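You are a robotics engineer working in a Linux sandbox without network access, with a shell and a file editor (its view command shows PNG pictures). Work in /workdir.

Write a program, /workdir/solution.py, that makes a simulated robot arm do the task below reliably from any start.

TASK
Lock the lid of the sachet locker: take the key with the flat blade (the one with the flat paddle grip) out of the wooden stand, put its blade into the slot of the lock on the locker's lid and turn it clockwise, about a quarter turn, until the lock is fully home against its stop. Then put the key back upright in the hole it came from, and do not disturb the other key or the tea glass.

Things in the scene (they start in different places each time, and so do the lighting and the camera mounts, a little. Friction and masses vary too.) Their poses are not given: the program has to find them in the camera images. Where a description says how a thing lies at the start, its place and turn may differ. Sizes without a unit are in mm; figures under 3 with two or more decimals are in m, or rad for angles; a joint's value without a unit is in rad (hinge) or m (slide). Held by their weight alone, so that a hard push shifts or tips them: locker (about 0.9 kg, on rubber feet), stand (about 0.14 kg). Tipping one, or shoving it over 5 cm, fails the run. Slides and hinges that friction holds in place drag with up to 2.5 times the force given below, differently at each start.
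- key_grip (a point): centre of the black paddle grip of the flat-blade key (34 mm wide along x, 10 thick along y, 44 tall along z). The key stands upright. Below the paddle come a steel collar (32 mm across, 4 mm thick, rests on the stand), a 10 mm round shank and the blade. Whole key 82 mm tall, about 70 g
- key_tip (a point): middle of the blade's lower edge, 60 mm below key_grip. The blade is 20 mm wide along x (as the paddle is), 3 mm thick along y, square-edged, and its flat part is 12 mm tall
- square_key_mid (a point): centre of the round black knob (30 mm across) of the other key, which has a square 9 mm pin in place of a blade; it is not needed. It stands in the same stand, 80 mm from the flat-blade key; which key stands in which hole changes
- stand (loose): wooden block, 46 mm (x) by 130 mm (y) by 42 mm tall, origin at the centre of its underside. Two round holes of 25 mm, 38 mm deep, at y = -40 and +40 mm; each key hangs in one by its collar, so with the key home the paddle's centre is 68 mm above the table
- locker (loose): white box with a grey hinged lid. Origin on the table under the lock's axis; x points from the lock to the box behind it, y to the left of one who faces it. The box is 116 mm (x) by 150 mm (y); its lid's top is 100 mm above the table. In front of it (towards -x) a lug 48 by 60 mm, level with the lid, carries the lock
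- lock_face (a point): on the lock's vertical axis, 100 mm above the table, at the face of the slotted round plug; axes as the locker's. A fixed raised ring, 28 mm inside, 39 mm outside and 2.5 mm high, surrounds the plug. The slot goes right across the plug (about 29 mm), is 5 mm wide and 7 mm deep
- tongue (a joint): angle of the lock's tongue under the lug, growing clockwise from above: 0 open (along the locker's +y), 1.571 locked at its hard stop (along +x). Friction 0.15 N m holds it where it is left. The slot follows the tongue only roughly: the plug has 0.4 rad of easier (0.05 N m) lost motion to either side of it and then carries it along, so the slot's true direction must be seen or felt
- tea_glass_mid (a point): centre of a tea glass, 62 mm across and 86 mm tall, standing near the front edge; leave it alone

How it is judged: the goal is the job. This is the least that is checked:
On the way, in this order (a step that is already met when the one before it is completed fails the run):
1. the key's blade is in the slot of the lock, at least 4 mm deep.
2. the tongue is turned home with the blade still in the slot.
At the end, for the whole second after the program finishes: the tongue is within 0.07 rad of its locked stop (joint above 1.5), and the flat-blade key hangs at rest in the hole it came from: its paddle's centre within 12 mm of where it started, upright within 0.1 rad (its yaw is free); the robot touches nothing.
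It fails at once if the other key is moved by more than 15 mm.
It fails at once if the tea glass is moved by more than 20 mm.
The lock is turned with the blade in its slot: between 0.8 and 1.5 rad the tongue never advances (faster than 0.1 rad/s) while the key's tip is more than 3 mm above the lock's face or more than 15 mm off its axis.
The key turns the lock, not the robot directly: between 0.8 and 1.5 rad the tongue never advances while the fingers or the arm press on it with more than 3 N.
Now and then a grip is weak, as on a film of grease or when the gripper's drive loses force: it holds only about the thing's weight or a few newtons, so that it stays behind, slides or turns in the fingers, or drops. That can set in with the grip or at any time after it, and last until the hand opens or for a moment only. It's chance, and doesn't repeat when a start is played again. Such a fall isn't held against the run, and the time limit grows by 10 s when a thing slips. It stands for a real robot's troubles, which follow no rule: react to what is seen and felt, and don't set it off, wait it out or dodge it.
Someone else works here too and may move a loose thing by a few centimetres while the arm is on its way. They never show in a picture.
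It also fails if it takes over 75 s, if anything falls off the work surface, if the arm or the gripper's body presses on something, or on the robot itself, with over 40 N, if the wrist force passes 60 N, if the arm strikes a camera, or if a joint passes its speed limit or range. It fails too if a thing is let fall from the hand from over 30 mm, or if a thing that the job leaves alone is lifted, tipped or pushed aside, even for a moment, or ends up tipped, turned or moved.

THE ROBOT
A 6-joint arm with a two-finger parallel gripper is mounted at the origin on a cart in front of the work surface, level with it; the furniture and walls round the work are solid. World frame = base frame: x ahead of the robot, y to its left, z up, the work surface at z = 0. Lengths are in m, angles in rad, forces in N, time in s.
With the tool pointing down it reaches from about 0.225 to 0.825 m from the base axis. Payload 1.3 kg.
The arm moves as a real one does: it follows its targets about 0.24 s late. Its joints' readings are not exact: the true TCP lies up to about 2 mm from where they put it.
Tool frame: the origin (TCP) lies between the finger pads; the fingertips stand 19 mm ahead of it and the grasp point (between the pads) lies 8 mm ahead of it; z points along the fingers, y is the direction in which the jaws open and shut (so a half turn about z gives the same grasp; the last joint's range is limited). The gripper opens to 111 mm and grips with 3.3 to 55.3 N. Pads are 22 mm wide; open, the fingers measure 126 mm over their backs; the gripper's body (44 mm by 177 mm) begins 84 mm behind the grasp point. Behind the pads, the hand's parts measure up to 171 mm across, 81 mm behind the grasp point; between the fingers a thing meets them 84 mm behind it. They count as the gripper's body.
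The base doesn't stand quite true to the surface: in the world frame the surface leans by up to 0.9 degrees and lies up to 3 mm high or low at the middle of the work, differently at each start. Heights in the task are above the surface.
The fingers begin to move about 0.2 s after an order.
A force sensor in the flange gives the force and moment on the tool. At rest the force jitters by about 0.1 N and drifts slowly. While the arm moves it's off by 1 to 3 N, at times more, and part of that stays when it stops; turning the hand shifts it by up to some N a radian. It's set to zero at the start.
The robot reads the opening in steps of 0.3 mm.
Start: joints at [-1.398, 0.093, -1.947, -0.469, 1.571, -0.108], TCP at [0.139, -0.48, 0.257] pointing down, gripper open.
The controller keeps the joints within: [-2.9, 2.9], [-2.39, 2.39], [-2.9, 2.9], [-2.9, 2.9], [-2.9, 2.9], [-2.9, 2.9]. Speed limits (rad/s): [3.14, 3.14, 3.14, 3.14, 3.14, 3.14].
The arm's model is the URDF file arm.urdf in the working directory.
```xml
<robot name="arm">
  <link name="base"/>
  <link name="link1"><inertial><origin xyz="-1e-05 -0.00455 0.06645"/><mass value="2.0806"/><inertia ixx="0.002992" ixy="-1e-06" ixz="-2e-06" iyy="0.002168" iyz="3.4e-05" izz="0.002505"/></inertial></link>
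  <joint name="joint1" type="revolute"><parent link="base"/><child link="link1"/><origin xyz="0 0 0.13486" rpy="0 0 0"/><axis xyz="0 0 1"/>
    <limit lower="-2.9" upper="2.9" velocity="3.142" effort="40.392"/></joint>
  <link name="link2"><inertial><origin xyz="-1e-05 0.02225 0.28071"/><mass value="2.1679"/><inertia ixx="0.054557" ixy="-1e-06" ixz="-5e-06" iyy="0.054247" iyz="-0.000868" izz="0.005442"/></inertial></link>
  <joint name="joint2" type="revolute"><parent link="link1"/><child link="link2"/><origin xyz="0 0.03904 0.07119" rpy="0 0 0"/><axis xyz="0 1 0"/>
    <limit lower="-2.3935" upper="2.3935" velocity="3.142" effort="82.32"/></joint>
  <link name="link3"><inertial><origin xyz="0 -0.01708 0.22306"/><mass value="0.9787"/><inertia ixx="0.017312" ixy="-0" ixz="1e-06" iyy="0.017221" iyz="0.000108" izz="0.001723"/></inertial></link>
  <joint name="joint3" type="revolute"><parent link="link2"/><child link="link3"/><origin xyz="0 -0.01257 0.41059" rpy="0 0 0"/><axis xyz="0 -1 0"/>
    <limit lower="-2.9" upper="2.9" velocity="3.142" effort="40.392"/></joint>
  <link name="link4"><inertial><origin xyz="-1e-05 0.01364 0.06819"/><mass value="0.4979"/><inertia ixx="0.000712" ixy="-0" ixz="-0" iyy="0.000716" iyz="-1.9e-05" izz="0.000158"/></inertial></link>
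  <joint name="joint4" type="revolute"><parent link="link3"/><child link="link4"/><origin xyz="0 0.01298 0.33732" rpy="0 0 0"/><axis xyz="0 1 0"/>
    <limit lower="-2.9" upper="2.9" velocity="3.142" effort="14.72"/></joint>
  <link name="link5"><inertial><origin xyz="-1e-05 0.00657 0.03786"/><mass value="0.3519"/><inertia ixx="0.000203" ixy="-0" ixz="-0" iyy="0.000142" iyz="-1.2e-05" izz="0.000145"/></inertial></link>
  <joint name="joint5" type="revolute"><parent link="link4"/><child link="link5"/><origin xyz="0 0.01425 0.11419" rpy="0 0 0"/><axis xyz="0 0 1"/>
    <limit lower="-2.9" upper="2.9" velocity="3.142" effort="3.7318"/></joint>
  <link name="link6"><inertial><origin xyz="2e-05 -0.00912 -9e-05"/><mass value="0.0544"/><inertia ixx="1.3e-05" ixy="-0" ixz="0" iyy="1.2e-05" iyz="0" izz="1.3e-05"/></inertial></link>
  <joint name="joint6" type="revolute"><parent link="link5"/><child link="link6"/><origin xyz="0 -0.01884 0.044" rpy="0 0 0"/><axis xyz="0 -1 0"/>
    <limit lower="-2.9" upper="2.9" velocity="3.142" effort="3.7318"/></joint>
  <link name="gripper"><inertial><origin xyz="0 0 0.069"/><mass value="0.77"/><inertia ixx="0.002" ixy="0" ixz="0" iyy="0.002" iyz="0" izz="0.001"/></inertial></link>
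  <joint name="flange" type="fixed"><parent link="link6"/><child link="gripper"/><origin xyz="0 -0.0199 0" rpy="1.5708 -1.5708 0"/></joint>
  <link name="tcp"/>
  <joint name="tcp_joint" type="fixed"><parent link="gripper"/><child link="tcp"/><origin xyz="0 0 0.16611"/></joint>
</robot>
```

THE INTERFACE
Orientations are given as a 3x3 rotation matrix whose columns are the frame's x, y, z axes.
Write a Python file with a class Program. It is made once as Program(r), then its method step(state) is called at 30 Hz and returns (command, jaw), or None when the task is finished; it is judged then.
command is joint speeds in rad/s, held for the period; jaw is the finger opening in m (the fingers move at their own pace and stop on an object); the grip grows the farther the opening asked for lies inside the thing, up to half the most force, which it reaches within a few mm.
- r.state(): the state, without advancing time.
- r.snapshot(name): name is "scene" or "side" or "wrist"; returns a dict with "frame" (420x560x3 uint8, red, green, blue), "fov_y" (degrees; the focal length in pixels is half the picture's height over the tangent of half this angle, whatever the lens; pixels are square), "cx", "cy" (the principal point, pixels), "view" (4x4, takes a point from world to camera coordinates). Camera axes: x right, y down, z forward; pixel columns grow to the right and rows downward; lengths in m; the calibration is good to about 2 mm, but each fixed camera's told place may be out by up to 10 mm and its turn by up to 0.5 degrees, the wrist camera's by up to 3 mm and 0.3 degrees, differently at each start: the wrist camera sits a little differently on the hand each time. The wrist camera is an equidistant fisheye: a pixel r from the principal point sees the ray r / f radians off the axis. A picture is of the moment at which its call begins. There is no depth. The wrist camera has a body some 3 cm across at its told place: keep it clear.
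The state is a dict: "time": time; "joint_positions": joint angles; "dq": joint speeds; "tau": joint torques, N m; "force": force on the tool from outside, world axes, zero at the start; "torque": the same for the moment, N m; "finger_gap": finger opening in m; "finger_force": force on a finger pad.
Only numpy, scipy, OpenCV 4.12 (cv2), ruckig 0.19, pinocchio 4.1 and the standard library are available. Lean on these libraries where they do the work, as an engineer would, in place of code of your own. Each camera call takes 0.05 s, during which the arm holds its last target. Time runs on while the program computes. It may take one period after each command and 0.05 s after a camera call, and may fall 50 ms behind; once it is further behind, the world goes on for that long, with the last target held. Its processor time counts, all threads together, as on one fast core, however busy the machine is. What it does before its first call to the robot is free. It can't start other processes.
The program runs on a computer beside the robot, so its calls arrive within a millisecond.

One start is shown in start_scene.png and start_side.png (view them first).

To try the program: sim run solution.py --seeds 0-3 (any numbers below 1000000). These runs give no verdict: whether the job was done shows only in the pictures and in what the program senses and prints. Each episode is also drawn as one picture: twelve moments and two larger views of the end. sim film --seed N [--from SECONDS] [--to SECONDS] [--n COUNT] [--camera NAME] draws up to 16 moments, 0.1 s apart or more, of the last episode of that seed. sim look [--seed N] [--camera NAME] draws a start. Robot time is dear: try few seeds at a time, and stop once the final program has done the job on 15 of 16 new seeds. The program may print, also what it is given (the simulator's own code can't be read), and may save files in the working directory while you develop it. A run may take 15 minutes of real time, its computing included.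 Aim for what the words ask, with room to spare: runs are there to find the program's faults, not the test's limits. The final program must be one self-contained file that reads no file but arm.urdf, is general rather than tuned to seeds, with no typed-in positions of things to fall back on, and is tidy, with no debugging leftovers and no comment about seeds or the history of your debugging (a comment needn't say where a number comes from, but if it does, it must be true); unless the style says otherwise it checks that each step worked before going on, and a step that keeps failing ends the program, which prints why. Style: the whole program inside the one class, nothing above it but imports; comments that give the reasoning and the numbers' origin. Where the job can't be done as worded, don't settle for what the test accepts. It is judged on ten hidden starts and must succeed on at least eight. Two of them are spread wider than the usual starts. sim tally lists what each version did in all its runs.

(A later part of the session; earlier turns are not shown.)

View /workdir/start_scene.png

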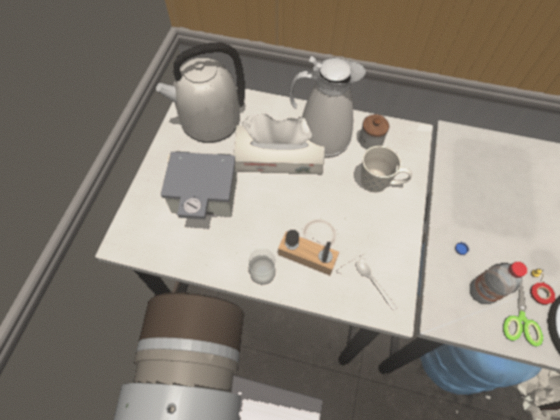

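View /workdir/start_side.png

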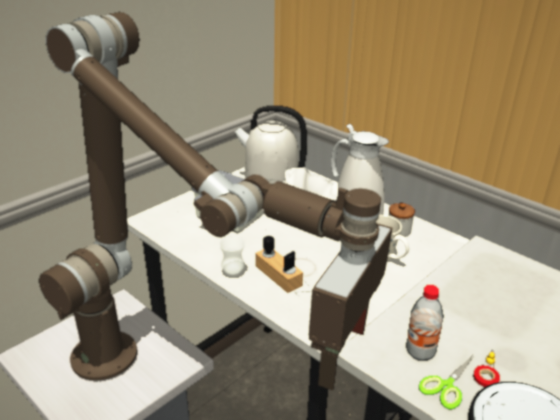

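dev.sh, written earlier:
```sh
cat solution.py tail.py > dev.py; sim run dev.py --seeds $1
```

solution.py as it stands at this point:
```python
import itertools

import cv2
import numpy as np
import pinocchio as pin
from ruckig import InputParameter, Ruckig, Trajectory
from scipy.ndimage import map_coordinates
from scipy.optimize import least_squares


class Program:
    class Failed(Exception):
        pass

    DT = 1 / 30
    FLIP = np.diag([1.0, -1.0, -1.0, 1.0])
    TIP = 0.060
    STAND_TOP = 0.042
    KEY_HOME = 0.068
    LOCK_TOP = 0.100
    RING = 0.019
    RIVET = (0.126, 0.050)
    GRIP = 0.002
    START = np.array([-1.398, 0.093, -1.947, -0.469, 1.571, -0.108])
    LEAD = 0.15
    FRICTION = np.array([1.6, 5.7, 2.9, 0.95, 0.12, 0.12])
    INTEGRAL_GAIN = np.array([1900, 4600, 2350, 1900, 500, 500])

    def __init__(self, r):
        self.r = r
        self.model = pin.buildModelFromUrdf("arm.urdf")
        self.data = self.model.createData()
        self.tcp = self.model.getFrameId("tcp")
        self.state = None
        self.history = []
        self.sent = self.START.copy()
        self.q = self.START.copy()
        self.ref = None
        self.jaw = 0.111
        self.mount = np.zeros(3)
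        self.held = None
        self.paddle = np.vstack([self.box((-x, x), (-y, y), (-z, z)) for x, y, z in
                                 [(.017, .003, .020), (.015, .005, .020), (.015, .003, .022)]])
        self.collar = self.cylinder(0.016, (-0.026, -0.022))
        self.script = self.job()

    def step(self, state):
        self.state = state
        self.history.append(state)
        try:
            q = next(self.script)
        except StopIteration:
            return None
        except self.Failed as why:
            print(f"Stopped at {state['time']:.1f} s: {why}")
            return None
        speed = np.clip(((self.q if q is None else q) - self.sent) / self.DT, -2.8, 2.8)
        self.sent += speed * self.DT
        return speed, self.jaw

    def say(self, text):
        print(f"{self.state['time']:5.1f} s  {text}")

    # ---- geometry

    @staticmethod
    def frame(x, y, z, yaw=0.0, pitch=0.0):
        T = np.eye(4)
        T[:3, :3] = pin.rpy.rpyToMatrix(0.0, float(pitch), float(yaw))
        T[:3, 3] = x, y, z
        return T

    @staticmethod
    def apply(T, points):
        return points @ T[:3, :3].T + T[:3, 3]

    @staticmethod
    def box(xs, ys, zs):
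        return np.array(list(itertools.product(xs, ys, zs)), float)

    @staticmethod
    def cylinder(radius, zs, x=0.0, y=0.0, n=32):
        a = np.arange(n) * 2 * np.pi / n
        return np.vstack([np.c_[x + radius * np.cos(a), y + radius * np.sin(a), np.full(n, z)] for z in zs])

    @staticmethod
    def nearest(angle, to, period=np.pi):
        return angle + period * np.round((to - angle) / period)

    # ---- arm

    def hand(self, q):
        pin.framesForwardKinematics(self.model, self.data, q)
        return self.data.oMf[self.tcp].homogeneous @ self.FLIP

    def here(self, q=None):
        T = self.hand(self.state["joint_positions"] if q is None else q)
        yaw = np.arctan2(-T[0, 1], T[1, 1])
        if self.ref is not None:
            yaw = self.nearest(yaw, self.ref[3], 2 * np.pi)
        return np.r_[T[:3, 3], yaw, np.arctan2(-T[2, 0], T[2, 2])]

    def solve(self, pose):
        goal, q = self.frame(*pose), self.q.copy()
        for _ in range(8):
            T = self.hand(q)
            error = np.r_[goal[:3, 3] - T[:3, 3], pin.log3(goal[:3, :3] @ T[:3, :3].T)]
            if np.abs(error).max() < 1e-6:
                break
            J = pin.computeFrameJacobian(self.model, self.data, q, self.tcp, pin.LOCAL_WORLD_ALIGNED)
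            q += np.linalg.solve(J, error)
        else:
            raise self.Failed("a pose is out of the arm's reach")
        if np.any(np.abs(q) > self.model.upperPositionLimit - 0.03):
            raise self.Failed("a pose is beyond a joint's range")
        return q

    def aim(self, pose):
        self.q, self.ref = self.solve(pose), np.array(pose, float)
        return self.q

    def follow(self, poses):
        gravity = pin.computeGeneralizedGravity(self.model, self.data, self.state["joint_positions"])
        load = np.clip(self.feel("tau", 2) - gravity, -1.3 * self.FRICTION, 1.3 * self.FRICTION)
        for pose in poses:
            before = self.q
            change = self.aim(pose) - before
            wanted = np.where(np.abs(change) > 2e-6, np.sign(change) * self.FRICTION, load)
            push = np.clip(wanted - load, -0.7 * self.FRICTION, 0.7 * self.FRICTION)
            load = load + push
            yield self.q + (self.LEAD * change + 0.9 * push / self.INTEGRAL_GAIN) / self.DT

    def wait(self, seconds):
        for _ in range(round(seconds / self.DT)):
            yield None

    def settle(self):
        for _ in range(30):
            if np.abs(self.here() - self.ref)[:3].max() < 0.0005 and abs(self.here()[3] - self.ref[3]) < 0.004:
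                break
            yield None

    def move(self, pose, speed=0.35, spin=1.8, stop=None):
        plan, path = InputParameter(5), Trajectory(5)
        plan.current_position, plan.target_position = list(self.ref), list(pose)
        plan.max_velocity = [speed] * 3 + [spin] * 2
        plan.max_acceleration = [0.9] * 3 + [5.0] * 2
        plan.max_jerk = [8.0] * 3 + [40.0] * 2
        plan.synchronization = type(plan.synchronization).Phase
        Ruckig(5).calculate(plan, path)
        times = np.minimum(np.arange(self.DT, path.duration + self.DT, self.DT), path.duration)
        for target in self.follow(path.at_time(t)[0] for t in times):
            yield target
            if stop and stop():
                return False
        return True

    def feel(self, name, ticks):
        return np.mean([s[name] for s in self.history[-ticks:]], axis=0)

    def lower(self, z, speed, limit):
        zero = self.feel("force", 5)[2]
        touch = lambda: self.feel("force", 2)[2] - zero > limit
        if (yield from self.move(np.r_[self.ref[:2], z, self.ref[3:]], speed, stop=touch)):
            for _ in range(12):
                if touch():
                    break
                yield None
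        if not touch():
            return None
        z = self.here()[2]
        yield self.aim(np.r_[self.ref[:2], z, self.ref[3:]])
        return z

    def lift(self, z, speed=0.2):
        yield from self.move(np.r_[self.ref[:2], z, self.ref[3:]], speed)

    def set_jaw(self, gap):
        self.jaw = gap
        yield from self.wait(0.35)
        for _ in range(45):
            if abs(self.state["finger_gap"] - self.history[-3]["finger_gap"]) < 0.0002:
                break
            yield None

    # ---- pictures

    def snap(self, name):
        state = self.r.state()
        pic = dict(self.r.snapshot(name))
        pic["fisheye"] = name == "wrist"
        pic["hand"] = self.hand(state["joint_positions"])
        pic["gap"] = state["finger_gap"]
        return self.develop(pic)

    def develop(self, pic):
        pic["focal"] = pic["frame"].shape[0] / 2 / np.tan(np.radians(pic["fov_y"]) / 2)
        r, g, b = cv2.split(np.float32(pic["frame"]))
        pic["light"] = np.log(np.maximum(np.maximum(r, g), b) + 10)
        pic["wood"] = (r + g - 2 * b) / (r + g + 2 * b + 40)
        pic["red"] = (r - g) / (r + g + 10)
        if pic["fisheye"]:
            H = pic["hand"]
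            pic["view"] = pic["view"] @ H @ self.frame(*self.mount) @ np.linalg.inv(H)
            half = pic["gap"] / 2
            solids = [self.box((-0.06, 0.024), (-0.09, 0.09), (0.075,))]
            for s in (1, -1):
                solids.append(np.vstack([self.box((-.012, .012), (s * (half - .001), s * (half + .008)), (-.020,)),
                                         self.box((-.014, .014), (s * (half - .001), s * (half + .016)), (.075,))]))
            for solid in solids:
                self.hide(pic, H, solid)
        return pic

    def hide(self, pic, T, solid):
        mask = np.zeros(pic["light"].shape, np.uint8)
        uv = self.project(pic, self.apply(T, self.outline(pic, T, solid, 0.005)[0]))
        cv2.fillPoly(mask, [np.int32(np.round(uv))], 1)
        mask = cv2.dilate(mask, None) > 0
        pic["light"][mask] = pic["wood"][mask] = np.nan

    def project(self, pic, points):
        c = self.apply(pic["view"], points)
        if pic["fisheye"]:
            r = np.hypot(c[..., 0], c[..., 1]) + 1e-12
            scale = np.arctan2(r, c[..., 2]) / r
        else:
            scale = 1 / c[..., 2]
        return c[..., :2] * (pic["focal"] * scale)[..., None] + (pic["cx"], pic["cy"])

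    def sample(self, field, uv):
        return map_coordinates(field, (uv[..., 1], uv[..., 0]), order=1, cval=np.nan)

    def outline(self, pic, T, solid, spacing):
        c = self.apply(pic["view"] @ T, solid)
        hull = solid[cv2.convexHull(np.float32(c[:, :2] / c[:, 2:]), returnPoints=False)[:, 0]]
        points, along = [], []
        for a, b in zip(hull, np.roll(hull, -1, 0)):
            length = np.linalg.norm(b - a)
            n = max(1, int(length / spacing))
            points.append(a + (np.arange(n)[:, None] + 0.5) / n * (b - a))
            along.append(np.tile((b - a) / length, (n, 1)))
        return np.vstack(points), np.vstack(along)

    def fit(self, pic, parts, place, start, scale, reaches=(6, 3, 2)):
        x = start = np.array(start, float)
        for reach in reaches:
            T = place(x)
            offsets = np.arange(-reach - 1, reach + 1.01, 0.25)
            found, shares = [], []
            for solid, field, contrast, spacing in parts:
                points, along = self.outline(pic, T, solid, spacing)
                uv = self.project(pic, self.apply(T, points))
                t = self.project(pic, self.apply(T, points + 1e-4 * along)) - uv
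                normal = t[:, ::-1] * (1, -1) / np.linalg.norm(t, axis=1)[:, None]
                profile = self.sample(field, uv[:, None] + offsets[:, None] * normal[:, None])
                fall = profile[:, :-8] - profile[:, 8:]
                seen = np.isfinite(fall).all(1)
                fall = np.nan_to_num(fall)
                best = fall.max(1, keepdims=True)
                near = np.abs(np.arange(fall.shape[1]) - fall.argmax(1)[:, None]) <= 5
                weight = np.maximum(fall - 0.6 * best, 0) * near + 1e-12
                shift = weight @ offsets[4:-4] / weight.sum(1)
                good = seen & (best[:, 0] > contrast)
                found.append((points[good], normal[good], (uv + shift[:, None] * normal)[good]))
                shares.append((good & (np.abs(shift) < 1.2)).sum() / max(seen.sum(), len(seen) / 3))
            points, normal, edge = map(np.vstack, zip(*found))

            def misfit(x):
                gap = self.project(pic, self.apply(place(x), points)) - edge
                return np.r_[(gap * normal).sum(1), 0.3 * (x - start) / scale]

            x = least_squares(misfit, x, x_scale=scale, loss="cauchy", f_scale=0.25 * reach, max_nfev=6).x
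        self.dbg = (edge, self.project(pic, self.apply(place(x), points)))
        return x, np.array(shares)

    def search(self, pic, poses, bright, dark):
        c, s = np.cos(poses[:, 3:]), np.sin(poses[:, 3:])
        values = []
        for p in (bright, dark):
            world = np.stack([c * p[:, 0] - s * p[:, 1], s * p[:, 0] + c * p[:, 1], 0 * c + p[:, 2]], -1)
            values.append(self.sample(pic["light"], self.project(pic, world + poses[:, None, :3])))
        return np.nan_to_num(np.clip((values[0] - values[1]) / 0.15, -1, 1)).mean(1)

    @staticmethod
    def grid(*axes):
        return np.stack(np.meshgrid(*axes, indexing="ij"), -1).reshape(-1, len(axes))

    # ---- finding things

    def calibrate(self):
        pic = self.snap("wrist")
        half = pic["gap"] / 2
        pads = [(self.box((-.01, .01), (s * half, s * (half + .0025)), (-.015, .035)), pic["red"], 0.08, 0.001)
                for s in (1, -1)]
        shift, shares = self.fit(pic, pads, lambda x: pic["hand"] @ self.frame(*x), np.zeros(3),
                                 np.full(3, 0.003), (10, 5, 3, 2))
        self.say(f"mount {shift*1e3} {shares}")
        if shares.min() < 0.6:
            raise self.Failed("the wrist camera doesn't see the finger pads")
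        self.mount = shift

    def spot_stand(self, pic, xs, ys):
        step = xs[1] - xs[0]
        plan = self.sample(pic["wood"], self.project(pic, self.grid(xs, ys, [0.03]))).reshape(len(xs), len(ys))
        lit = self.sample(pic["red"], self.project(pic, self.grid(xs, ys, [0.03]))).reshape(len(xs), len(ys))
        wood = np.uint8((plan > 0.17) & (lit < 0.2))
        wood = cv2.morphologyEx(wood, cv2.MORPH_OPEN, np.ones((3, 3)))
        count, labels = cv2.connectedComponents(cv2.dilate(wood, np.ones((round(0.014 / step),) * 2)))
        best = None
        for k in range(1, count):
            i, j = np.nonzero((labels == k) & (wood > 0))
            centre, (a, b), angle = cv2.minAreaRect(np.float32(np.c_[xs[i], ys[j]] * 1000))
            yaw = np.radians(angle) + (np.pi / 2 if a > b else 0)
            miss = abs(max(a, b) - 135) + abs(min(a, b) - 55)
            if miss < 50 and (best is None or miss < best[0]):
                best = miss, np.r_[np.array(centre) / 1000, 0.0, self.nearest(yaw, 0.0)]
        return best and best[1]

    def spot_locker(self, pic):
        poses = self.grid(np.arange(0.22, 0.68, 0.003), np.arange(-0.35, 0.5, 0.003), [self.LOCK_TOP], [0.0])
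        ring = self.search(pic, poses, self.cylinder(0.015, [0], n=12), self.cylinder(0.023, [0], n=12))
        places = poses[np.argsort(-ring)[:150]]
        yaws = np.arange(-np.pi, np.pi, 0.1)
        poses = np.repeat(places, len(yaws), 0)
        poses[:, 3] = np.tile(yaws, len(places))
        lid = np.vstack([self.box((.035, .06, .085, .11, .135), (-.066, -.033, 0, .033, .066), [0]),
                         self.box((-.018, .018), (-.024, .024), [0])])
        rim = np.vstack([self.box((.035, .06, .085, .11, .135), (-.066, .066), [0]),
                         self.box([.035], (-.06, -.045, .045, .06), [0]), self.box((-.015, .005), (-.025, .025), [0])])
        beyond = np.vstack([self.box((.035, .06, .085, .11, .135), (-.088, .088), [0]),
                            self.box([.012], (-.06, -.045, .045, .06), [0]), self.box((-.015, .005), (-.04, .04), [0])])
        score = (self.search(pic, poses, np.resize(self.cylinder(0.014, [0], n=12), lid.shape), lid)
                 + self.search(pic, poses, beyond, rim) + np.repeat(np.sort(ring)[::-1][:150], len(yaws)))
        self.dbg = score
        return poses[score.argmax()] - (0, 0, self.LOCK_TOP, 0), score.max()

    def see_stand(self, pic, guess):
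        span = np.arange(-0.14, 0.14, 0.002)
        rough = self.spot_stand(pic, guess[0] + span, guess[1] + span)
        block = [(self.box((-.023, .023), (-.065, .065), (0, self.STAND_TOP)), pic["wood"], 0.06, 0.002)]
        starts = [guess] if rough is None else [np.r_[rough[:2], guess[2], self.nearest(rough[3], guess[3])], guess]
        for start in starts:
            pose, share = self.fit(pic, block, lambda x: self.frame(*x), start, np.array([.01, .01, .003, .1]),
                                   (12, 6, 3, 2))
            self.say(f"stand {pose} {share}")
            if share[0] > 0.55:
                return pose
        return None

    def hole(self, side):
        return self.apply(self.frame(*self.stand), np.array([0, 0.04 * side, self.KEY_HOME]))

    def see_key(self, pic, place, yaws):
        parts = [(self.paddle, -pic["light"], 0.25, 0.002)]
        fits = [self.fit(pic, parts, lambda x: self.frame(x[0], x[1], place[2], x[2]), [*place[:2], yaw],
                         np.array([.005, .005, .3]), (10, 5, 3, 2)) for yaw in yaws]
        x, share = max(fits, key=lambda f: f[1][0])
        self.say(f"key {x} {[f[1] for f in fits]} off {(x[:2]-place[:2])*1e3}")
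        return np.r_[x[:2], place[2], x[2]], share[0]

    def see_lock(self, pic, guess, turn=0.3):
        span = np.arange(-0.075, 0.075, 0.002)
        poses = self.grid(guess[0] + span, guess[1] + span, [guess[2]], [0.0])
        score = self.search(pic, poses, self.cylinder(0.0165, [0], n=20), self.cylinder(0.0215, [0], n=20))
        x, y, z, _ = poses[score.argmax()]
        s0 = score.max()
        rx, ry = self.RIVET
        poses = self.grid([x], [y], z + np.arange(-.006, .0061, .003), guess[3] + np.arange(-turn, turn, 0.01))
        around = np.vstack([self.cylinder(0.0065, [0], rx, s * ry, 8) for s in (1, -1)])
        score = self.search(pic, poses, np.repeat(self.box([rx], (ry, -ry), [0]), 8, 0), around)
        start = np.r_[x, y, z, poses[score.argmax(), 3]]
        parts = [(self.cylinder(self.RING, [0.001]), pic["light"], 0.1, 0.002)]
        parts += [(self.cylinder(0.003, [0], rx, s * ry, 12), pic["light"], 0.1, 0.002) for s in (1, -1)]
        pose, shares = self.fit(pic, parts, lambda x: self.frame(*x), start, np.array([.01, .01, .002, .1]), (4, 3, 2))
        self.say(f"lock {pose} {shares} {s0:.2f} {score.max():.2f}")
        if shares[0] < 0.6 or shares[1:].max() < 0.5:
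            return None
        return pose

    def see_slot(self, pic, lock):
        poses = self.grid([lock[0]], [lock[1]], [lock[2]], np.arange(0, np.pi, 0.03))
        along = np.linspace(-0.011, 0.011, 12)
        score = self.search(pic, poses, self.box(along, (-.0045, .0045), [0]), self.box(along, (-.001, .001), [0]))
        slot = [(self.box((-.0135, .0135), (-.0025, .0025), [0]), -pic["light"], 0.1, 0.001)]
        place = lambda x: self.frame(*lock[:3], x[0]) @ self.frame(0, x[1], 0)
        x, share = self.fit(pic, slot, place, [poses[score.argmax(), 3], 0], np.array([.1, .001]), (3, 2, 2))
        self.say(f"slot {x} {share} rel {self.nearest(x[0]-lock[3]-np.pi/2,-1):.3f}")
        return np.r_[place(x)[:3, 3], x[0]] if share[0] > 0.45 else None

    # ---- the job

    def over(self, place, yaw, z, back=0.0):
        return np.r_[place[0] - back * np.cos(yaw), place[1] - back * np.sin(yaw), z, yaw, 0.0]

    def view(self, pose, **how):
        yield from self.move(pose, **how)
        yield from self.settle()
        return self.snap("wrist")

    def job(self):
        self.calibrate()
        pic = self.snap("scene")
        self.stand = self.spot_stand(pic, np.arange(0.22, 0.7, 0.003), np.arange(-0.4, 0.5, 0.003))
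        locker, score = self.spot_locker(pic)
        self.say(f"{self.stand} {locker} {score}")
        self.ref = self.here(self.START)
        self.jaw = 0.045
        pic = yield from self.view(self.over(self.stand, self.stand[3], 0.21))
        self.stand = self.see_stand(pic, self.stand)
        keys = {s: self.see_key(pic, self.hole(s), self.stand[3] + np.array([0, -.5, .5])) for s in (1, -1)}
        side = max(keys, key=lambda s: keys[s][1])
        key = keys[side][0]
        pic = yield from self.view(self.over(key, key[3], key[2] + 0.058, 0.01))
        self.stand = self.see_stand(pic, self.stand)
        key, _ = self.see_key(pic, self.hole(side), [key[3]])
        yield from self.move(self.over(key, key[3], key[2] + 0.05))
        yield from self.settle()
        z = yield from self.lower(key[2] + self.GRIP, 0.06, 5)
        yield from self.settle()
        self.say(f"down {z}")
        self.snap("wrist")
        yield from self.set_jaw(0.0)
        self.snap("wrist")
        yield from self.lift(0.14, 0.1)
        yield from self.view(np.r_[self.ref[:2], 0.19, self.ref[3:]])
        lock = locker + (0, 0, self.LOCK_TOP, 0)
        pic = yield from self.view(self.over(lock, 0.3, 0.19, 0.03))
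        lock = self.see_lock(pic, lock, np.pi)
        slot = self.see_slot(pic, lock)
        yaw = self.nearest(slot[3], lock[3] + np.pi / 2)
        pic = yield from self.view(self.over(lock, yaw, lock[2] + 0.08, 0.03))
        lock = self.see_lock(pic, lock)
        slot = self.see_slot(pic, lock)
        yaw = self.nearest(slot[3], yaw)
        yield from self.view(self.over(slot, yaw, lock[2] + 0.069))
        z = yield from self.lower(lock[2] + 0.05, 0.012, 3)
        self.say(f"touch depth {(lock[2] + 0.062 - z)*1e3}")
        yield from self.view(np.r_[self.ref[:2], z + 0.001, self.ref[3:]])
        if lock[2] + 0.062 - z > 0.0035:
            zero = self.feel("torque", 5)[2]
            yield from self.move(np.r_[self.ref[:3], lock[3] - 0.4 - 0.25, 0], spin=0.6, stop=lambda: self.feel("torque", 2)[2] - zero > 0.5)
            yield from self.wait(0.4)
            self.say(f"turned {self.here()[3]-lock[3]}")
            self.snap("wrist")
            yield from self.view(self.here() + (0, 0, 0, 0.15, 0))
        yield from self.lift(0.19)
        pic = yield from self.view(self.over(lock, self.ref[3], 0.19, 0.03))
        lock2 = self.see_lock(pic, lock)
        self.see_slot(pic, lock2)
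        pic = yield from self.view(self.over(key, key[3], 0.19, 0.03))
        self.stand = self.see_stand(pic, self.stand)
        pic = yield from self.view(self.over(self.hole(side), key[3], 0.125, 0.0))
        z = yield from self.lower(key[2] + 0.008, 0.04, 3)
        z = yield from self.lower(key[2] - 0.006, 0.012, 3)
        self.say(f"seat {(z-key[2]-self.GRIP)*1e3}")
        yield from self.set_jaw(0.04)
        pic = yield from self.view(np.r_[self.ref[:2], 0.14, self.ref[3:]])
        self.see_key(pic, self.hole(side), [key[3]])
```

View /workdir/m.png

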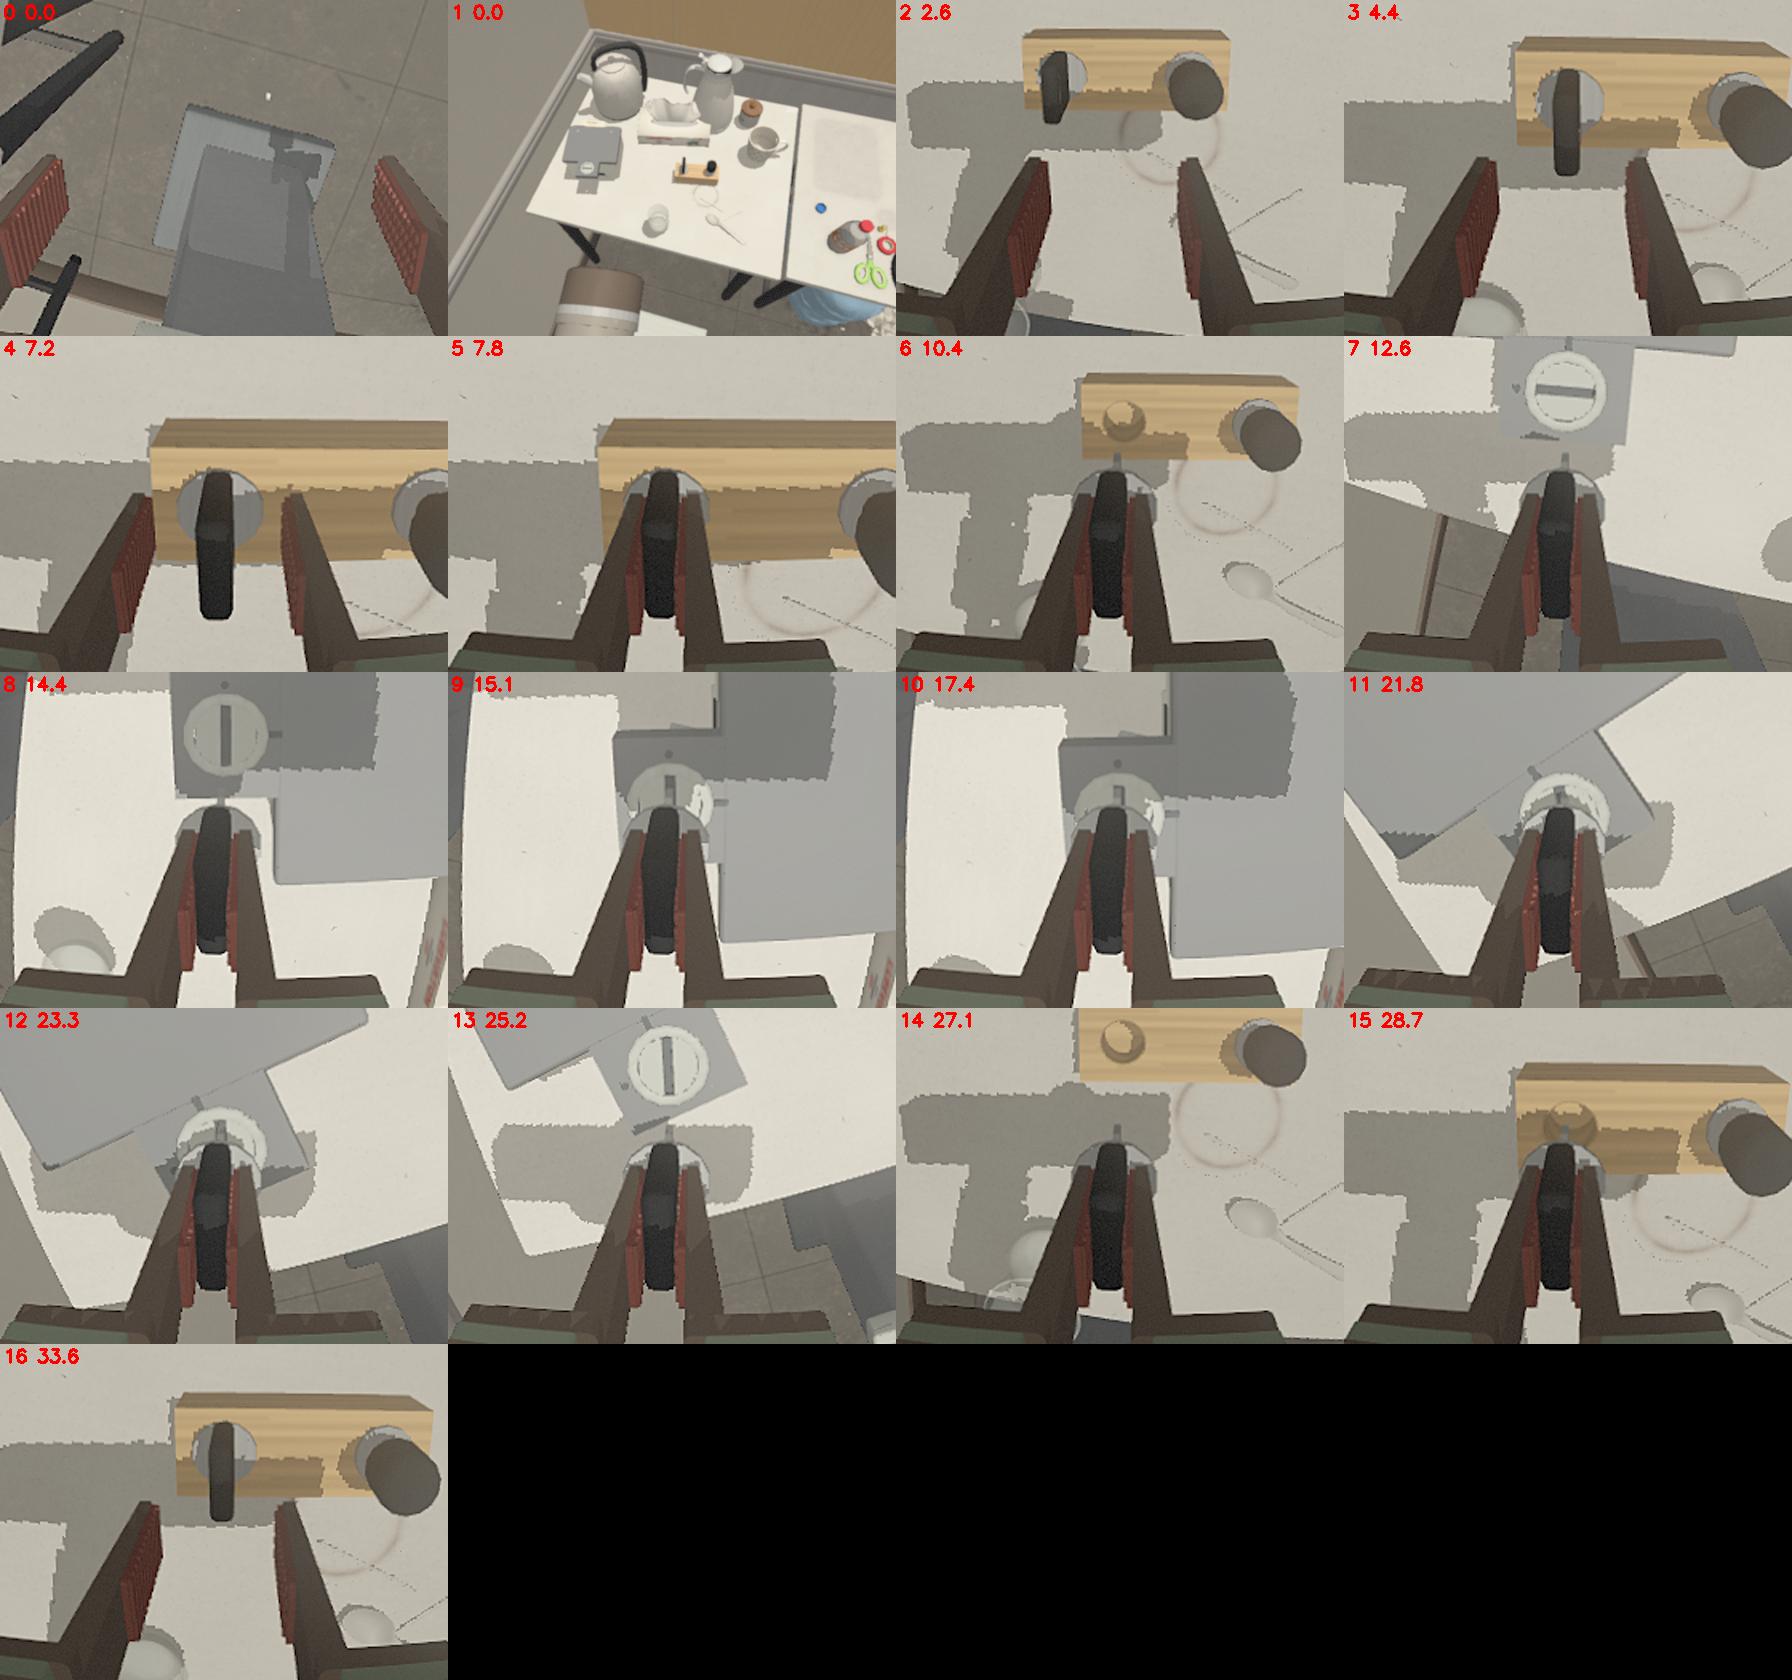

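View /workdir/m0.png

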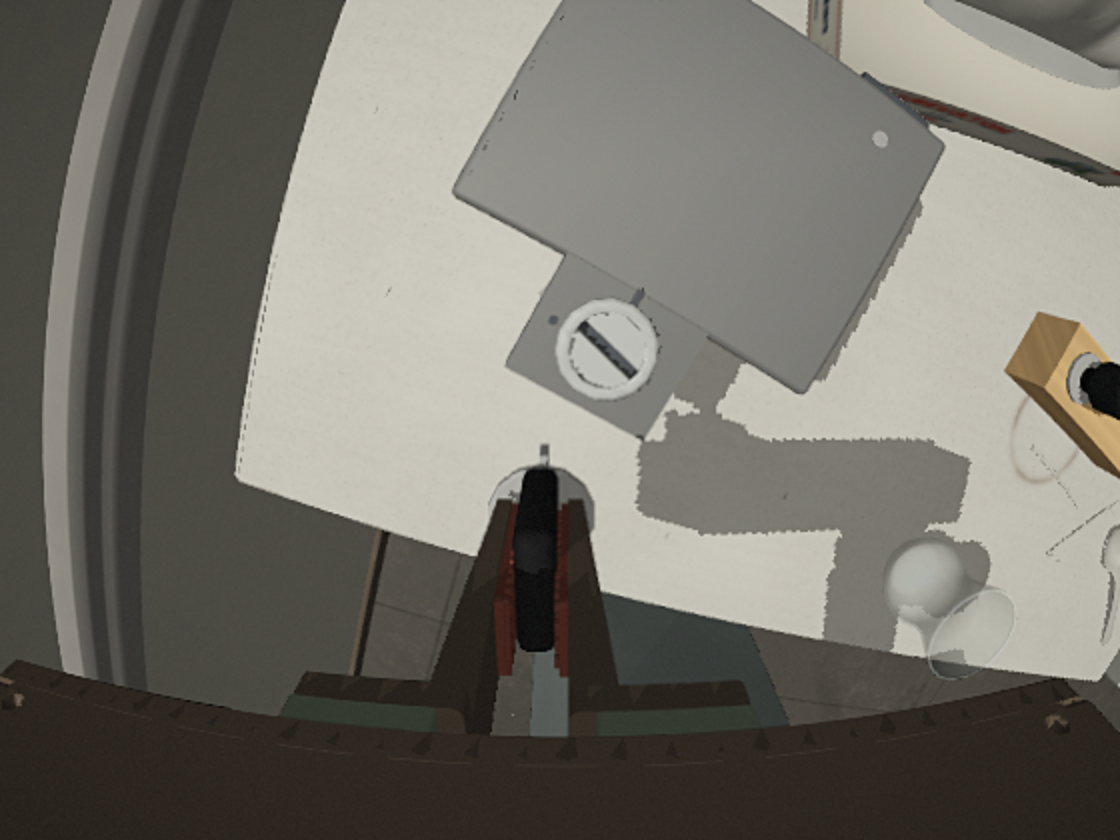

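```bash
cd /workdir; python3 - <<'E'
s=open('solution.py').read()
def rep(a,b):
    global s
    assert s.count(a)==1,(a,s.count(a));s=s.replace(a,b)
def cut(a,b,new):
    global s
    i=s.index(a);j=s.index(b,i) if b else len(s);s=s[:i]+new+s[j:]
rep("LEAD = 0.15","LEAD = 0.12")
cut("    def follow(","    def feel(",'''    def unstick(self):
        gravity = pin.computeGeneralizedGravity(self.model, self.data, self.state["joint_positions"])
        load = np.clip(self.feel("tau", 2) - gravity, -1.3 * self.FRICTION, 1.3 * self.FRICTION)

        def pulse(direction):
            wanted = np.where(direction != 0, direction * self.FRICTION, load)
            push = np.clip(wanted - load, -0.7 * self.FRICTION, 0.7 * self.FRICTION)
            load[:] += push
            return 0.85 * push / self.INTEGRAL_GAIN / self.DT

        return pulse

    def wait(self, seconds):
        for _ in range(round(seconds / self.DT)):
            yield None

    def still(self):
        yield from self.wait(0.1)
        for _ in range(30):
            moved = self.here() - self.here(self.history[-3]["joint_positions"])
            if np.abs(moved[:3]).max() < 0.0004 and abs(moved[3]) < 0.004:
                break
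            yield None

    def settle(self, tolerance=0.0005):
        yield from self.still()
        for tick in range(30):
            if np.abs(self.here() - self.ref)[:2].max() < tolerance:
                break
            if tick == 0:
                error = self.q - self.state["joint_positions"]
                pulse, direction = self.unstick(), np.sign(error) * (np.abs(error) > 0.001)
            yield self.q + 0.7 * pulse(direction)

    def move(self, pose, speed=0.35, spin=1.8, stop=None):
        plan, path = InputParameter(5), Trajectory(5)
        plan.current_position, plan.target_position = list(self.ref), list(pose)
        plan.max_velocity = [speed] * 3 + [spin] * 2
        plan.max_acceleration = [0.7] * 3 + [4.0] * 2
        plan.max_jerk = [3.0] * 3 + [25.0] * 2
        plan.synchronization = Synchronization.Phase
        Ruckig(5).calculate(plan, path)
        pulse = self.unstick()
        for t in np.arange(self.DT, path.duration + self.DT, self.DT):
            before = self.q
            change = self.aim(path.at_time(min(t, path.duration))[0]) - before
            yield self.q + self.LEAD * change / self.DT + pulse(np.sign(change) * (np.abs(change) > 2e-6))
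            if stop and stop():
                return False
        return True

''')
rep("Ruckig, Trajectory","Ruckig, Synchronization, Trajectory")
cut("    def search(","    @staticmethod\n    def grid",'''    def contrast(self, pic, poses, bright, dark):
        c, s = np.cos(poses[:, 3:]), np.sin(poses[:, 3:])
        values = []
        for p in (bright, dark):
            world = np.stack([c * p[:, 0] - s * p[:, 1], s * p[:, 0] + c * p[:, 1], 0 * c + p[:, 2]], -1)
            values.append(self.sample(pic["light"], self.project(pic, world + poses[:, None, :3])))
        return np.nan_to_num(np.clip((values[0] - values[1]) / 0.15, -1, 1))

''')
cut("    def spot_locker(","    def see_stand(",'''    def lid_score(self, pic, poses):
        def edge(inset):
            return np.vstack([self.box(np.linspace(.035, .132, 5), (inset - .076, .076 - inset), [0]),
                              self.box([.024 + inset], (-.065, -.045, .045, .065), [0]),
                              self.box([.143 - inset], (-.06, -.02, .02, .06), [0]),
                              self.box((-.016, .005), (inset - .030, .030 - inset), [0])])

        inside = edge(0.006)
        outline = self.contrast(pic, poses, edge(-0.012), inside).mean(1)
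        uneven = np.abs(self.contrast(pic, poses, np.tile((.08, 0, 0), (len(inside), 1)), inside)).mean(1)
        return outline - uneven

    def spot_locker(self, pic):
        poses = self.grid(np.arange(0.2, 0.68, 0.003), np.arange(-0.35, 0.5, 0.003), [self.LOCK_TOP], [0.0])
        ring = self.contrast(pic, poses, self.cylinder(0.015, [0], n=12), self.cylinder(0.023, [0], n=12)).mean(1)
        best, yaws = np.argsort(-ring)[:100], np.arange(-np.pi, np.pi, 0.08)
        poses = np.repeat(poses[best], len(yaws), 0)
        poses[:, 3] = np.tile(yaws, len(best))
        score = self.lid_score(pic, poses) + np.repeat(ring[best], len(yaws))
        self.dbg = score, poses
        return poses[score.argmax()] if score.max() > 0.6 else None

''')
cut("    def see_lock(","    # ---- the job",'''    def see_lock(self, pic, guess, radius=0.075, turn=0.4):
        span = np.arange(-radius, radius, 0.002)
        poses = self.grid(guess[0] + span, guess[1] + span, [guess[2]], [0.0])
        score = self.contrast(pic, poses, self.cylinder(.0165, [0], n=20), self.cylinder(.0215, [0], n=20)).mean(1)
        x, y, z, _ = poses[score.argmax()]
        s0 = score.max()
        rx, ry = self.RIVET
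        poses = self.grid([x], [y], z + np.arange(-.006, .0061, .003), guess[3] + np.arange(-turn, turn, 0.01))
        around = np.vstack([self.cylinder(0.0065, [0], rx, s * ry, 8) for s in (1, -1)])
        score = self.contrast(pic, poses, np.repeat(self.box([rx], (ry, -ry), [0]), 8, 0), around).mean(1)
        score += self.lid_score(pic, poses)
        parts = [(self.cylinder(self.RING, [0.001]), pic["light"], 0.1, 0.002)]
        parts += [(self.cylinder(0.003, [0], rx, s * ry, 12), pic["light"], 0.1, 0.002) for s in (1, -1)]
        pose, shares = self.fit(pic, parts, lambda x: self.frame(*x), [x, y, z, poses[score.argmax(), 3]],
                                np.array([.01, .01, .002, .1]), (4, 3, 2))
        self.say(f"lock {pose} {shares} {s0:.2f} {score.max():.2f}")
        return pose if shares[0] > 0.6 and shares[1:].max() > 0.5 else None

    def see_slot(self, pic, lock):
        poses = self.grid([lock[0]], [lock[1]], [lock[2]], np.arange(0, np.pi, 0.03))
        along = np.linspace(-0.011, 0.011, 12)
        score = self.contrast(pic, poses, self.box(along, (-.0045, .0045), [0]), self.box(along, (-.001, .001), [0]))
        slot = [(self.box((-.0135, .0135), (-.0025, .0025), [0]), -pic["light"], 0.1, 0.001)]
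        place = lambda x: self.frame(*lock[:3], x[0]) @ self.frame(0, x[1], 0)
        x, share = self.fit(pic, slot, place, [poses[score.mean(1).argmax(), 3], 0], np.array([.1, .001]), (3, 2, 2))
        yaw = self.nearest(x[0], lock[3] + np.pi / 2 - 0.8)
        self.say(f"slot {x} {share} rel {yaw-lock[3]-np.pi/2:.3f}")
        return np.r_[place(x)[:3, 3], yaw] if share[0] > 0.45 else None

    def see_held(self, pic):
        parts = [(self.paddle, -pic["bare"], 0.25, 0.002)]
        place = lambda x: pic["hand"] @ self.frame(x[0], 0, x[1], 0, x[2])
        x, share = self.fit(pic, parts, place, self.held, np.array([.001, .01, .05]), (12, 6, 3, 2))
        self.say(f"held {x*(1e3,1e3,1)} {share} ff {self.state['finger_force']:.1f} gap {pic['gap']*1e3:.1f}")
        return x

''')
rep('''        pic["wood"] = (r''','''        pic["bare"] = pic["light"].copy()
        pic["wood"] = (r''')
rep('''                self.hide(pic, H, solid)
''','''                self.hide(pic, H, solid)
            if self.held is not None:
                key = H @ self.frame(self.held[0], 0, self.held[1], 0, self.held[2])
                for solid in (self.paddle, self.collar, self.box((-.011, .011), (-.002, .002), (-.026, -.061))):
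                    self.hide(pic, key, solid)
''')
cut("    def view(",None,'''    def view(self, pose, **how):
        yield from self.move(pose, **how)
        yield from self.still()
        pic = self.snap("wrist")
        if self.held is not None:
            self.see_held(pic)
        return pic

    def job(self):
        self.calibrate()
        pic = self.snap("scene")
        self.stand = self.spot_stand(pic, np.arange(0.22, 0.7, 0.003), np.arange(-0.4, 0.5, 0.003))
        lock = self.spot_locker(pic)
        self.say(f"{self.stand} {lock} {self.dbg[0].max()}")
        self.ref = self.here(self.START)
        self.jaw = 0.045
        pic = yield from self.view(self.over(self.stand, self.stand[3], 0.21))
        self.stand = self.see_stand(pic, self.stand)
        keys = {s: self.see_key(pic, self.hole(s), self.stand[3] + np.array([0, -.5, .5])) for s in (1, -1)}
        side = max(keys, key=lambda s: keys[s][1])
        key = keys[side][0]
        pic = yield from self.view(self.over(key, key[3], key[2] + 0.058))
        self.stand = self.see_stand(pic, self.stand)
        key, _ = self.see_key(pic, self.hole(side), [key[3]])
        yield from self.move(self.over(key, key[3], key[2] + 0.05))
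        z = yield from self.lower(key[2] + self.GRIP, 0.06, 5)
        yield from self.settle()
        self.see_key(self.snap("wrist"), key, [key[3]])
        yield from self.set_jaw(0.0)
        self.held = np.array([0, -self.GRIP, 0])
        self.see_held(self.snap("wrist"))
        yield from self.view(self.ref + (0, 0, 0.02, 0, 0), speed=0.06)
        yield from self.lift(0.19)
        pic = yield from self.view(self.over(lock, 0.3, 0.22, 0.015))
        lock = self.see_lock(pic, lock, turn=np.pi)
        slot = self.see_slot(pic, lock)
        pic = yield from self.view(self.over(lock, slot[3], lock[2] + 0.078, 0.025))
        lock = self.see_lock(pic, lock)
        slot = self.see_slot(pic, lock)
        yaw = slot[3]
        yield from self.move(self.over(slot, yaw, lock[2] + 0.072))
        yield from self.settle()
        pic = self.snap("wrist")
        self.see_lock(pic, lock, 0.004)
        self.say(f"err {(self.here()-self.ref)*1e3}")
        z = yield from self.lower(lock[2] + 0.05, 0.015, 3)
        self.say(f"touch depth {(lock[2] + 0.062 - z)*1e3}")
        if lock[2] + 0.062 - z > 0.0035:
            zero = self.feel("torque", 20)[2]
            for y in np.linspace(yaw, lock[3] - 0.5, 5)[1:]:
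                pic = yield from self.view(np.r_[self.ref[:3], y, 0], spin=0.7)
                lock = self.see_lock(pic, lock, 0.006)
                self.say(f"turned {self.here()[3]-lock[3]:.3f} M {self.feel('torque',4)[2]-zero:.3f}")
            for i in range(3):
                pic = yield from self.view(self.ref - (0, 0, 0, 0.06, 0), spin=0.7)
                lock = self.see_lock(pic, lock, 0.006)
                self.say(f"turned {self.here()[3]-lock[3]:.3f} M {self.feel('torque',4)[2]-zero:.3f}")
            yield from self.view(self.ref + (0, 0, 0, 0.15, 0))
        yield from self.view(self.ref + (0, 0, 0.015, 0, 0), speed=0.06)
        pic = yield from self.view(self.over(lock, self.ref[3], 0.195, 0.02))
        lock2 = self.see_lock(pic, lock)
        self.see_slot(pic, lock2)
        pic = yield from self.view(self.over(key, key[3], 0.17, 0.01))
        self.stand = self.see_stand(pic, self.stand)
        yield from self.move(self.over(self.hole(side), key[3], 0.115))
        yield from self.settle()
        z = yield from self.lower(key[2] + 0.008, 0.04, 3)
        z = yield from self.lower(key[2] - 0.006, 0.012, 2)
        self.say(f"seat {(z-key[2]-self.GRIP)*1e3}")
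        self.held = None
        yield from self.set_jaw(0.04)
        pic = yield from self.view(np.r_[self.ref[:2], 0.14, self.ref[3:]])
        self.see_key(pic, self.hole(side), [key[3]])
''')
open('solution.py','w').write(s)
E
sh dev.sh 2-6 2>&1 | grep -v -e ' key \[' -e drawn
```

```text
seed 2: ran (32.21 s, 0.24 s of it while the program computed)
  peaks (forces smoothed over 0.04 s; joint_speed as a share of its limit): {'wrist_N': 8.96, 'joint_speed': 0.53}; upsets: ['locker was moved 19 mm at 9.9 s']
  printed:
      0.0 s  mount [-1.4725 -0.8563 -0.4773] [0.9861 0.9931]
      0.0 s  [ 0.5199 -0.0759  0.     -0.2368] [ 0.446   0.259   0.1    -0.2616] 1.0605868101119995
      2.4 s  stand [ 0.5294 -0.0854 -0.0006 -0.239 ] [0.9358]
      4.0 s  stand [ 0.53   -0.0852 -0.     -0.2388] [0.8586]
      6.6 s  held [-0.2301 -3.5895  0.0151] [0.7375] ff 27.6 gap 9.8
      7.4 s  held [-0.186  -3.524   0.0184] [0.75] ff 27.6 gap 9.8
     10.5 s  held [-0.1981 -3.5652  0.02  ] [0.75] ff 27.6 gap 9.8
     10.5 s  lock [ 0.4687  0.2379  0.1026 -0.2113] [1.     0.6667 0.75  ] 1.00 1.39
     10.5 s  slot [ 1.1076 -0.0001] [0.9844] rel -0.252
     11.9 s  held [-0.0994 -3.2803  0.0297] [0.7375] ff 27.6 gap 9.8
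     11.9 s  lock [ 0.4696  0.2377  0.1027 -0.2116] [1. 1. 1.] 0.95 1.36
     11.9 s  slot [1.1037 0.    ] [0.9219] rel -0.255
     13.0 s  lock [ 0.4693  0.2376  0.1034 -0.21  ] [1. 1. 1.] 0.65 1.37
     13.0 s  err [-0.2949  0.4191 -0.0674  0.5107  0.0528]
     14.4 s  touch depth 5.478329390636527
     15.5 s  held [-0.116  -3.4025  0.0245] [0.75] ff 27.6 gap 9.8
     15.5 s  lock [ 0.4688  0.238   0.1037 -0.2104] [0.9333 0.8333 1.    ] 0.46 1.47
     15.5 s  turned 0.863 M 0.042
     16.7 s  held [ 0.0321 -3.158   0.0292] [0.75] ff 27.6 gap 9.8
     16.7 s  lock [ 0.4686  0.2383  0.1037 -0.2094] [1.     1.     0.9167] 0.45 1.40
     16.7 s  turned 0.411 M 0.177
     17.8 s  held [ 0.0212 -3.2609  0.0253] [0.75] ff 27.6 gap 9.8
     17.8 s  lock [ 0.4687  0.2387  0.1034 -0.2088] [0.9286 0.8333 0.9167] 0.37 1.19
     17.8 s  turned -0.043 M 0.177
     19.0 s  held [-0.0377 -3.2897  0.0232] [0.7375] ff 27.6 gap 9.8
     19.0 s  lock [ 0.4685  0.2389  0.1042 -0.2077] [0.9231 1.     1.    ] 0.45 1.22
     19.0 s  turned -0.498 M 0.173
     19.6 s  held [ 0.0015 -3.2537  0.0229] [0.7375] ff 27.6 gap 9.8
     19.6 s  lock [ 0.4685  0.239   0.1042 -0.2079] [0.8 1.  1. ] 0.40 1.22
     19.6 s  turned -0.557 M 0.178
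     20.2 s  held [ 0.1235 -2.9587  0.029 ] [0.75] ff 27.6 gap 9.8
     20.2 s  lock [ 0.4687  0.2403  0.1043 -0.227 ] [0.8 1.  1. ] 0.38 1.21
     20.2 s  turned -0.596 M 0.281
     20.7 s  held [ 0.1251 -3.0365  0.0227] [0.75] ff 27.7 gap 9.8
     20.7 s  lock [ 0.4681  0.2413  0.1045 -0.2807] [0.7857 1.     0.9167] 0.35 1.15
     20.7 s  turned -0.604 M 0.318
     21.5 s  held [-0.2162 -3.5204  0.0185] [0.7375] ff 27.6 gap 9.8
     22.3 s  held [-0.19   -3.5476  0.014 ] [0.75] ff 27.6 gap 9.8
     23.3 s  held [-0.1337 -3.3873  0.0222] [0.7375] ff 27.6 gap 9.8
     23.3 s  lock [ 0.4669  0.2384  0.1025 -0.2615] [0.9333 1.     0.9167] 0.95 1.11
     23.3 s  slot [ 2.4749 -0.0001] [0.9219] rel -1.976
     25.6 s  held [-0.0976 -3.3643  0.0215] [0.725] ff 27.6 gap 9.8
     25.6 s  stand [ 0.5298 -0.0854 -0.0004 -0.2377] [0.8868]
     29.2 s  seat 0.19995057416461076
    d/r_03eaea44.pkl
seed 3: ran (11.59 s, 0.26 s of it while the program computed)
  peaks (forces smoothed over 0.04 s; joint_speed as a share of its limit): {'wrist_N': 2.23, 'joint_speed': 0.47}; upsets: ['locker was moved 25 mm at 5.5 s']
  printed:
    Traceback (most recent call last):
      File "/workdir/dev.py", line 510, in step
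        try: out=super().step(st)
                 ~~~~~~~~~~~~^^^^
      File "/workdir/dev.py", line 51, in step
        q = next(self.script)
      File "/workdir/dev.py", line 461, in job
        slot = self.see_slot(pic, lock)
      File "/workdir/dev.py", line 404, in see_slot
        poses = self.grid([lock[0]], [lock[1]], [lock[2]], np.arange(0, np.pi, 0.03))
                           ~~~~^^^
    TypeError: 'NoneType' object is not subscriptable
      0.0 s  mount [ 0.9132 -0.5536  1.0618] [0.9653 1.    ]
      0.0 s  [ 0.421  -0.0415  0.      0.    ] [ 0.251  -0.338   0.1    -2.6616] 1.1344202756881714
      2.6 s  stand [ 0.4234 -0.0418 -0.002   0.0281] [0.9128]
      3.9 s  stand [ 0.424  -0.0422 -0.0019  0.0297] [0.8775]
      6.6 s  held [-0.5691 -3.1952  0.0097] [0.7125] ff 27.6 gap 9.8
      7.4 s  held [-0.6314 -3.2591  0.0071] [0.6875] ff 27.6 gap 9.8
     10.2 s  held [-0.7102 -3.0589 -0.0007] [0.7125] ff 27.6 gap 9.8
     10.2 s  lock [ 0.1853 -0.2775  0.1004 -1.1249] [0.1562 0.     0.    ] 0.37 0.39
    Traceback (most recent call last):
      File "/workdir/dev.py", line 510, in step
        try: out=super().step(st)
                 ~~~~~~~~~~~~^^^^
      File "/workdir/dev.py", line 51, in step
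        q = next(self.script)
      File "/workdir/dev.py", line 461, in job
        slot = self.see_slot(pic, lock)
      File "/workdir/dev.py", line 404, in see_slot
        poses = self.grid([lock[0]], [lock[1]], [lock[2]], np.arange(0, np.pi, 0.03))
                           ~~~~^^^
    TypeError: 'NoneType' object is not subscriptable
    
    d/r_04005395.pkl
seed 4: ran (1.55 s, 0.15 s of it while the program computed)
  peaks (forces smoothed over 0.04 s; joint_speed as a share of its limit): {'wrist_N': 1.87, 'joint_speed': 0.02}
  printed:
    Traceback (most recent call last):
      File "/workdir/dev.py", line 510, in step
        try: out=super().step(st)
                 ~~~~~~~~~~~~^^^^
      File "/workdir/dev.py", line 51, in step
        q = next(self.script)
      File "/workdir/dev.py", line 442, in job
        pic = yield from self.view(self.over(self.stand, self.stand[3], 0.21))
                                                         ~~~~~~~~~~^^^
    TypeError: 'NoneType' object is not subscriptable
      0.0 s  mount [ 1.202  -0.5784 -2.4192] [0.9653 0.9931]
      0.0 s  None [ 0.458   0.247   0.1    -0.1816] 1.0211812257766724
    Traceback (most recent call last):
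      File "/workdir/dev.py", line 510, in step
        try: out=super().step(st)
                 ~~~~~~~~~~~~^^^^
      File "/workdir/dev.py", line 51, in step
        q = next(self.script)
      File "/workdir/dev.py", line 442, in job
        pic = yield from self.view(self.over(self.stand, self.stand[3], 0.21))
                                                         ~~~~~~~~~~^^^
    TypeError: 'NoneType' object is not subscriptable
    
    d/r_03954b9f.pkl
seed 5: ran (10.76 s, 0.23 s of it while the program computed)
  peaks (forces smoothed over 0.04 s; joint_speed as a share of its limit): {'wrist_N': 2.66, 'joint_speed': 0.61}
  printed:
    Traceback (most recent call last):
      File "/workdir/dev.py", line 510, in step
        try: out=super().step(st)
                 ~~~~~~~~~~~~^^^^
      File "/workdir/dev.py", line 51, in step
        q = next(self.script)
      File "/workdir/dev.py", line 461, in job
        slot = self.see_slot(pic, lock)
      File "/workdir/dev.py", line 404, in see_slot
        poses = self.grid([lock[0]], [lock[1]], [lock[2]], np.arange(0, np.pi, 0.03))
                           ~~~~^^^
    TypeError: 'NoneType' object is not subscriptable
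      0.0 s  mount [ 2.8422 -1.1466 -1.417 ] [0.9583 1.    ]
      0.0 s  [ 0.4159 -0.1695  0.     -0.203 ] [ 0.242  -0.347   0.1    -2.5816] 1.050666332244873
      2.1 s  stand [ 0.4153 -0.1692 -0.0026 -0.2079] [0.9128]
      3.3 s  stand [ 0.416  -0.1694 -0.0019 -0.208 ] [0.8629]
      5.9 s  held [-0.3978 -4.0022  0.0109] [0.75] ff 27.5 gap 9.8
      6.7 s  held [-0.4278 -3.9995  0.0133] [0.75] ff 27.5 gap 9.8
      9.4 s  held [-0.5194 -4.0856  0.013 ] [0.75] ff 27.5 gap 9.8
      9.4 s  lock [ 0.1669 -0.28    0.099  -1.2141] [0.2188 0.     0.0833] 0.43 0.33
    Traceback (most recent call last):
      File "/workdir/dev.py", line 510, in step
        try: out=super().step(st)
                 ~~~~~~~~~~~~^^^^
      File "/workdir/dev.py", line 51, in step
        q = next(self.script)
      File "/workdir/dev.py", line 461, in job
        slot = self.see_slot(pic, lock)
      File "/workdir/dev.py", line 404, in see_slot
        poses = self.grid([lock[0]], [lock[1]], [lock[2]], np.arange(0, np.pi, 0.03))
                           ~~~~^^^
    TypeError: 'NoneType' object is not subscriptable
    
    d/r_03853ba8.pkl
seed 6: ran (1.57 s, 0.17 s of it while the program computed)
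  peaks (forces smoothed over 0.04 s; joint_speed as a share of its limit): {'wrist_N': 1.89, 'joint_speed': 0.02}
  printed:
    Traceback (most recent call last):
      File "/workdir/dev.py", line 510, in step
        try: out=super().step(st)
                 ~~~~~~~~~~~~^^^^
      File "/workdir/dev.py", line 51, in step
        q = next(self.script)
      File "/workdir/dev.py", line 442, in job
        pic = yield from self.view(self.over(self.stand, self.stand[3], 0.21))
                                                         ~~~~~~~~~~^^^
    TypeError: 'NoneType' object is not subscriptable
      0.0 s  mount [ 0.6837 -1.4144  2.0733] [0.9583 0.9931]
      0.0 s  None [ 0.407   0.163   0.1    -0.1016] 1.0840778350830078
    Traceback (most recent call last):
      File "/workdir/dev.py", line 510, in step
        try: out=super().step(st)
                 ~~~~~~~~~~~~^^^^
      File "/workdir/dev.py", line 51, in step
        q = next(self.script)
      File "/workdir/dev.py", line 442, in job
        pic = yield from self.view(self.over(self.stand, self.stand[3], 0.21))
                                                         ~~~~~~~~~~^^^
    TypeError: 'NoneType' object is not subscriptable
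    
    d/r_03a3ebff.pkl
5 run
```

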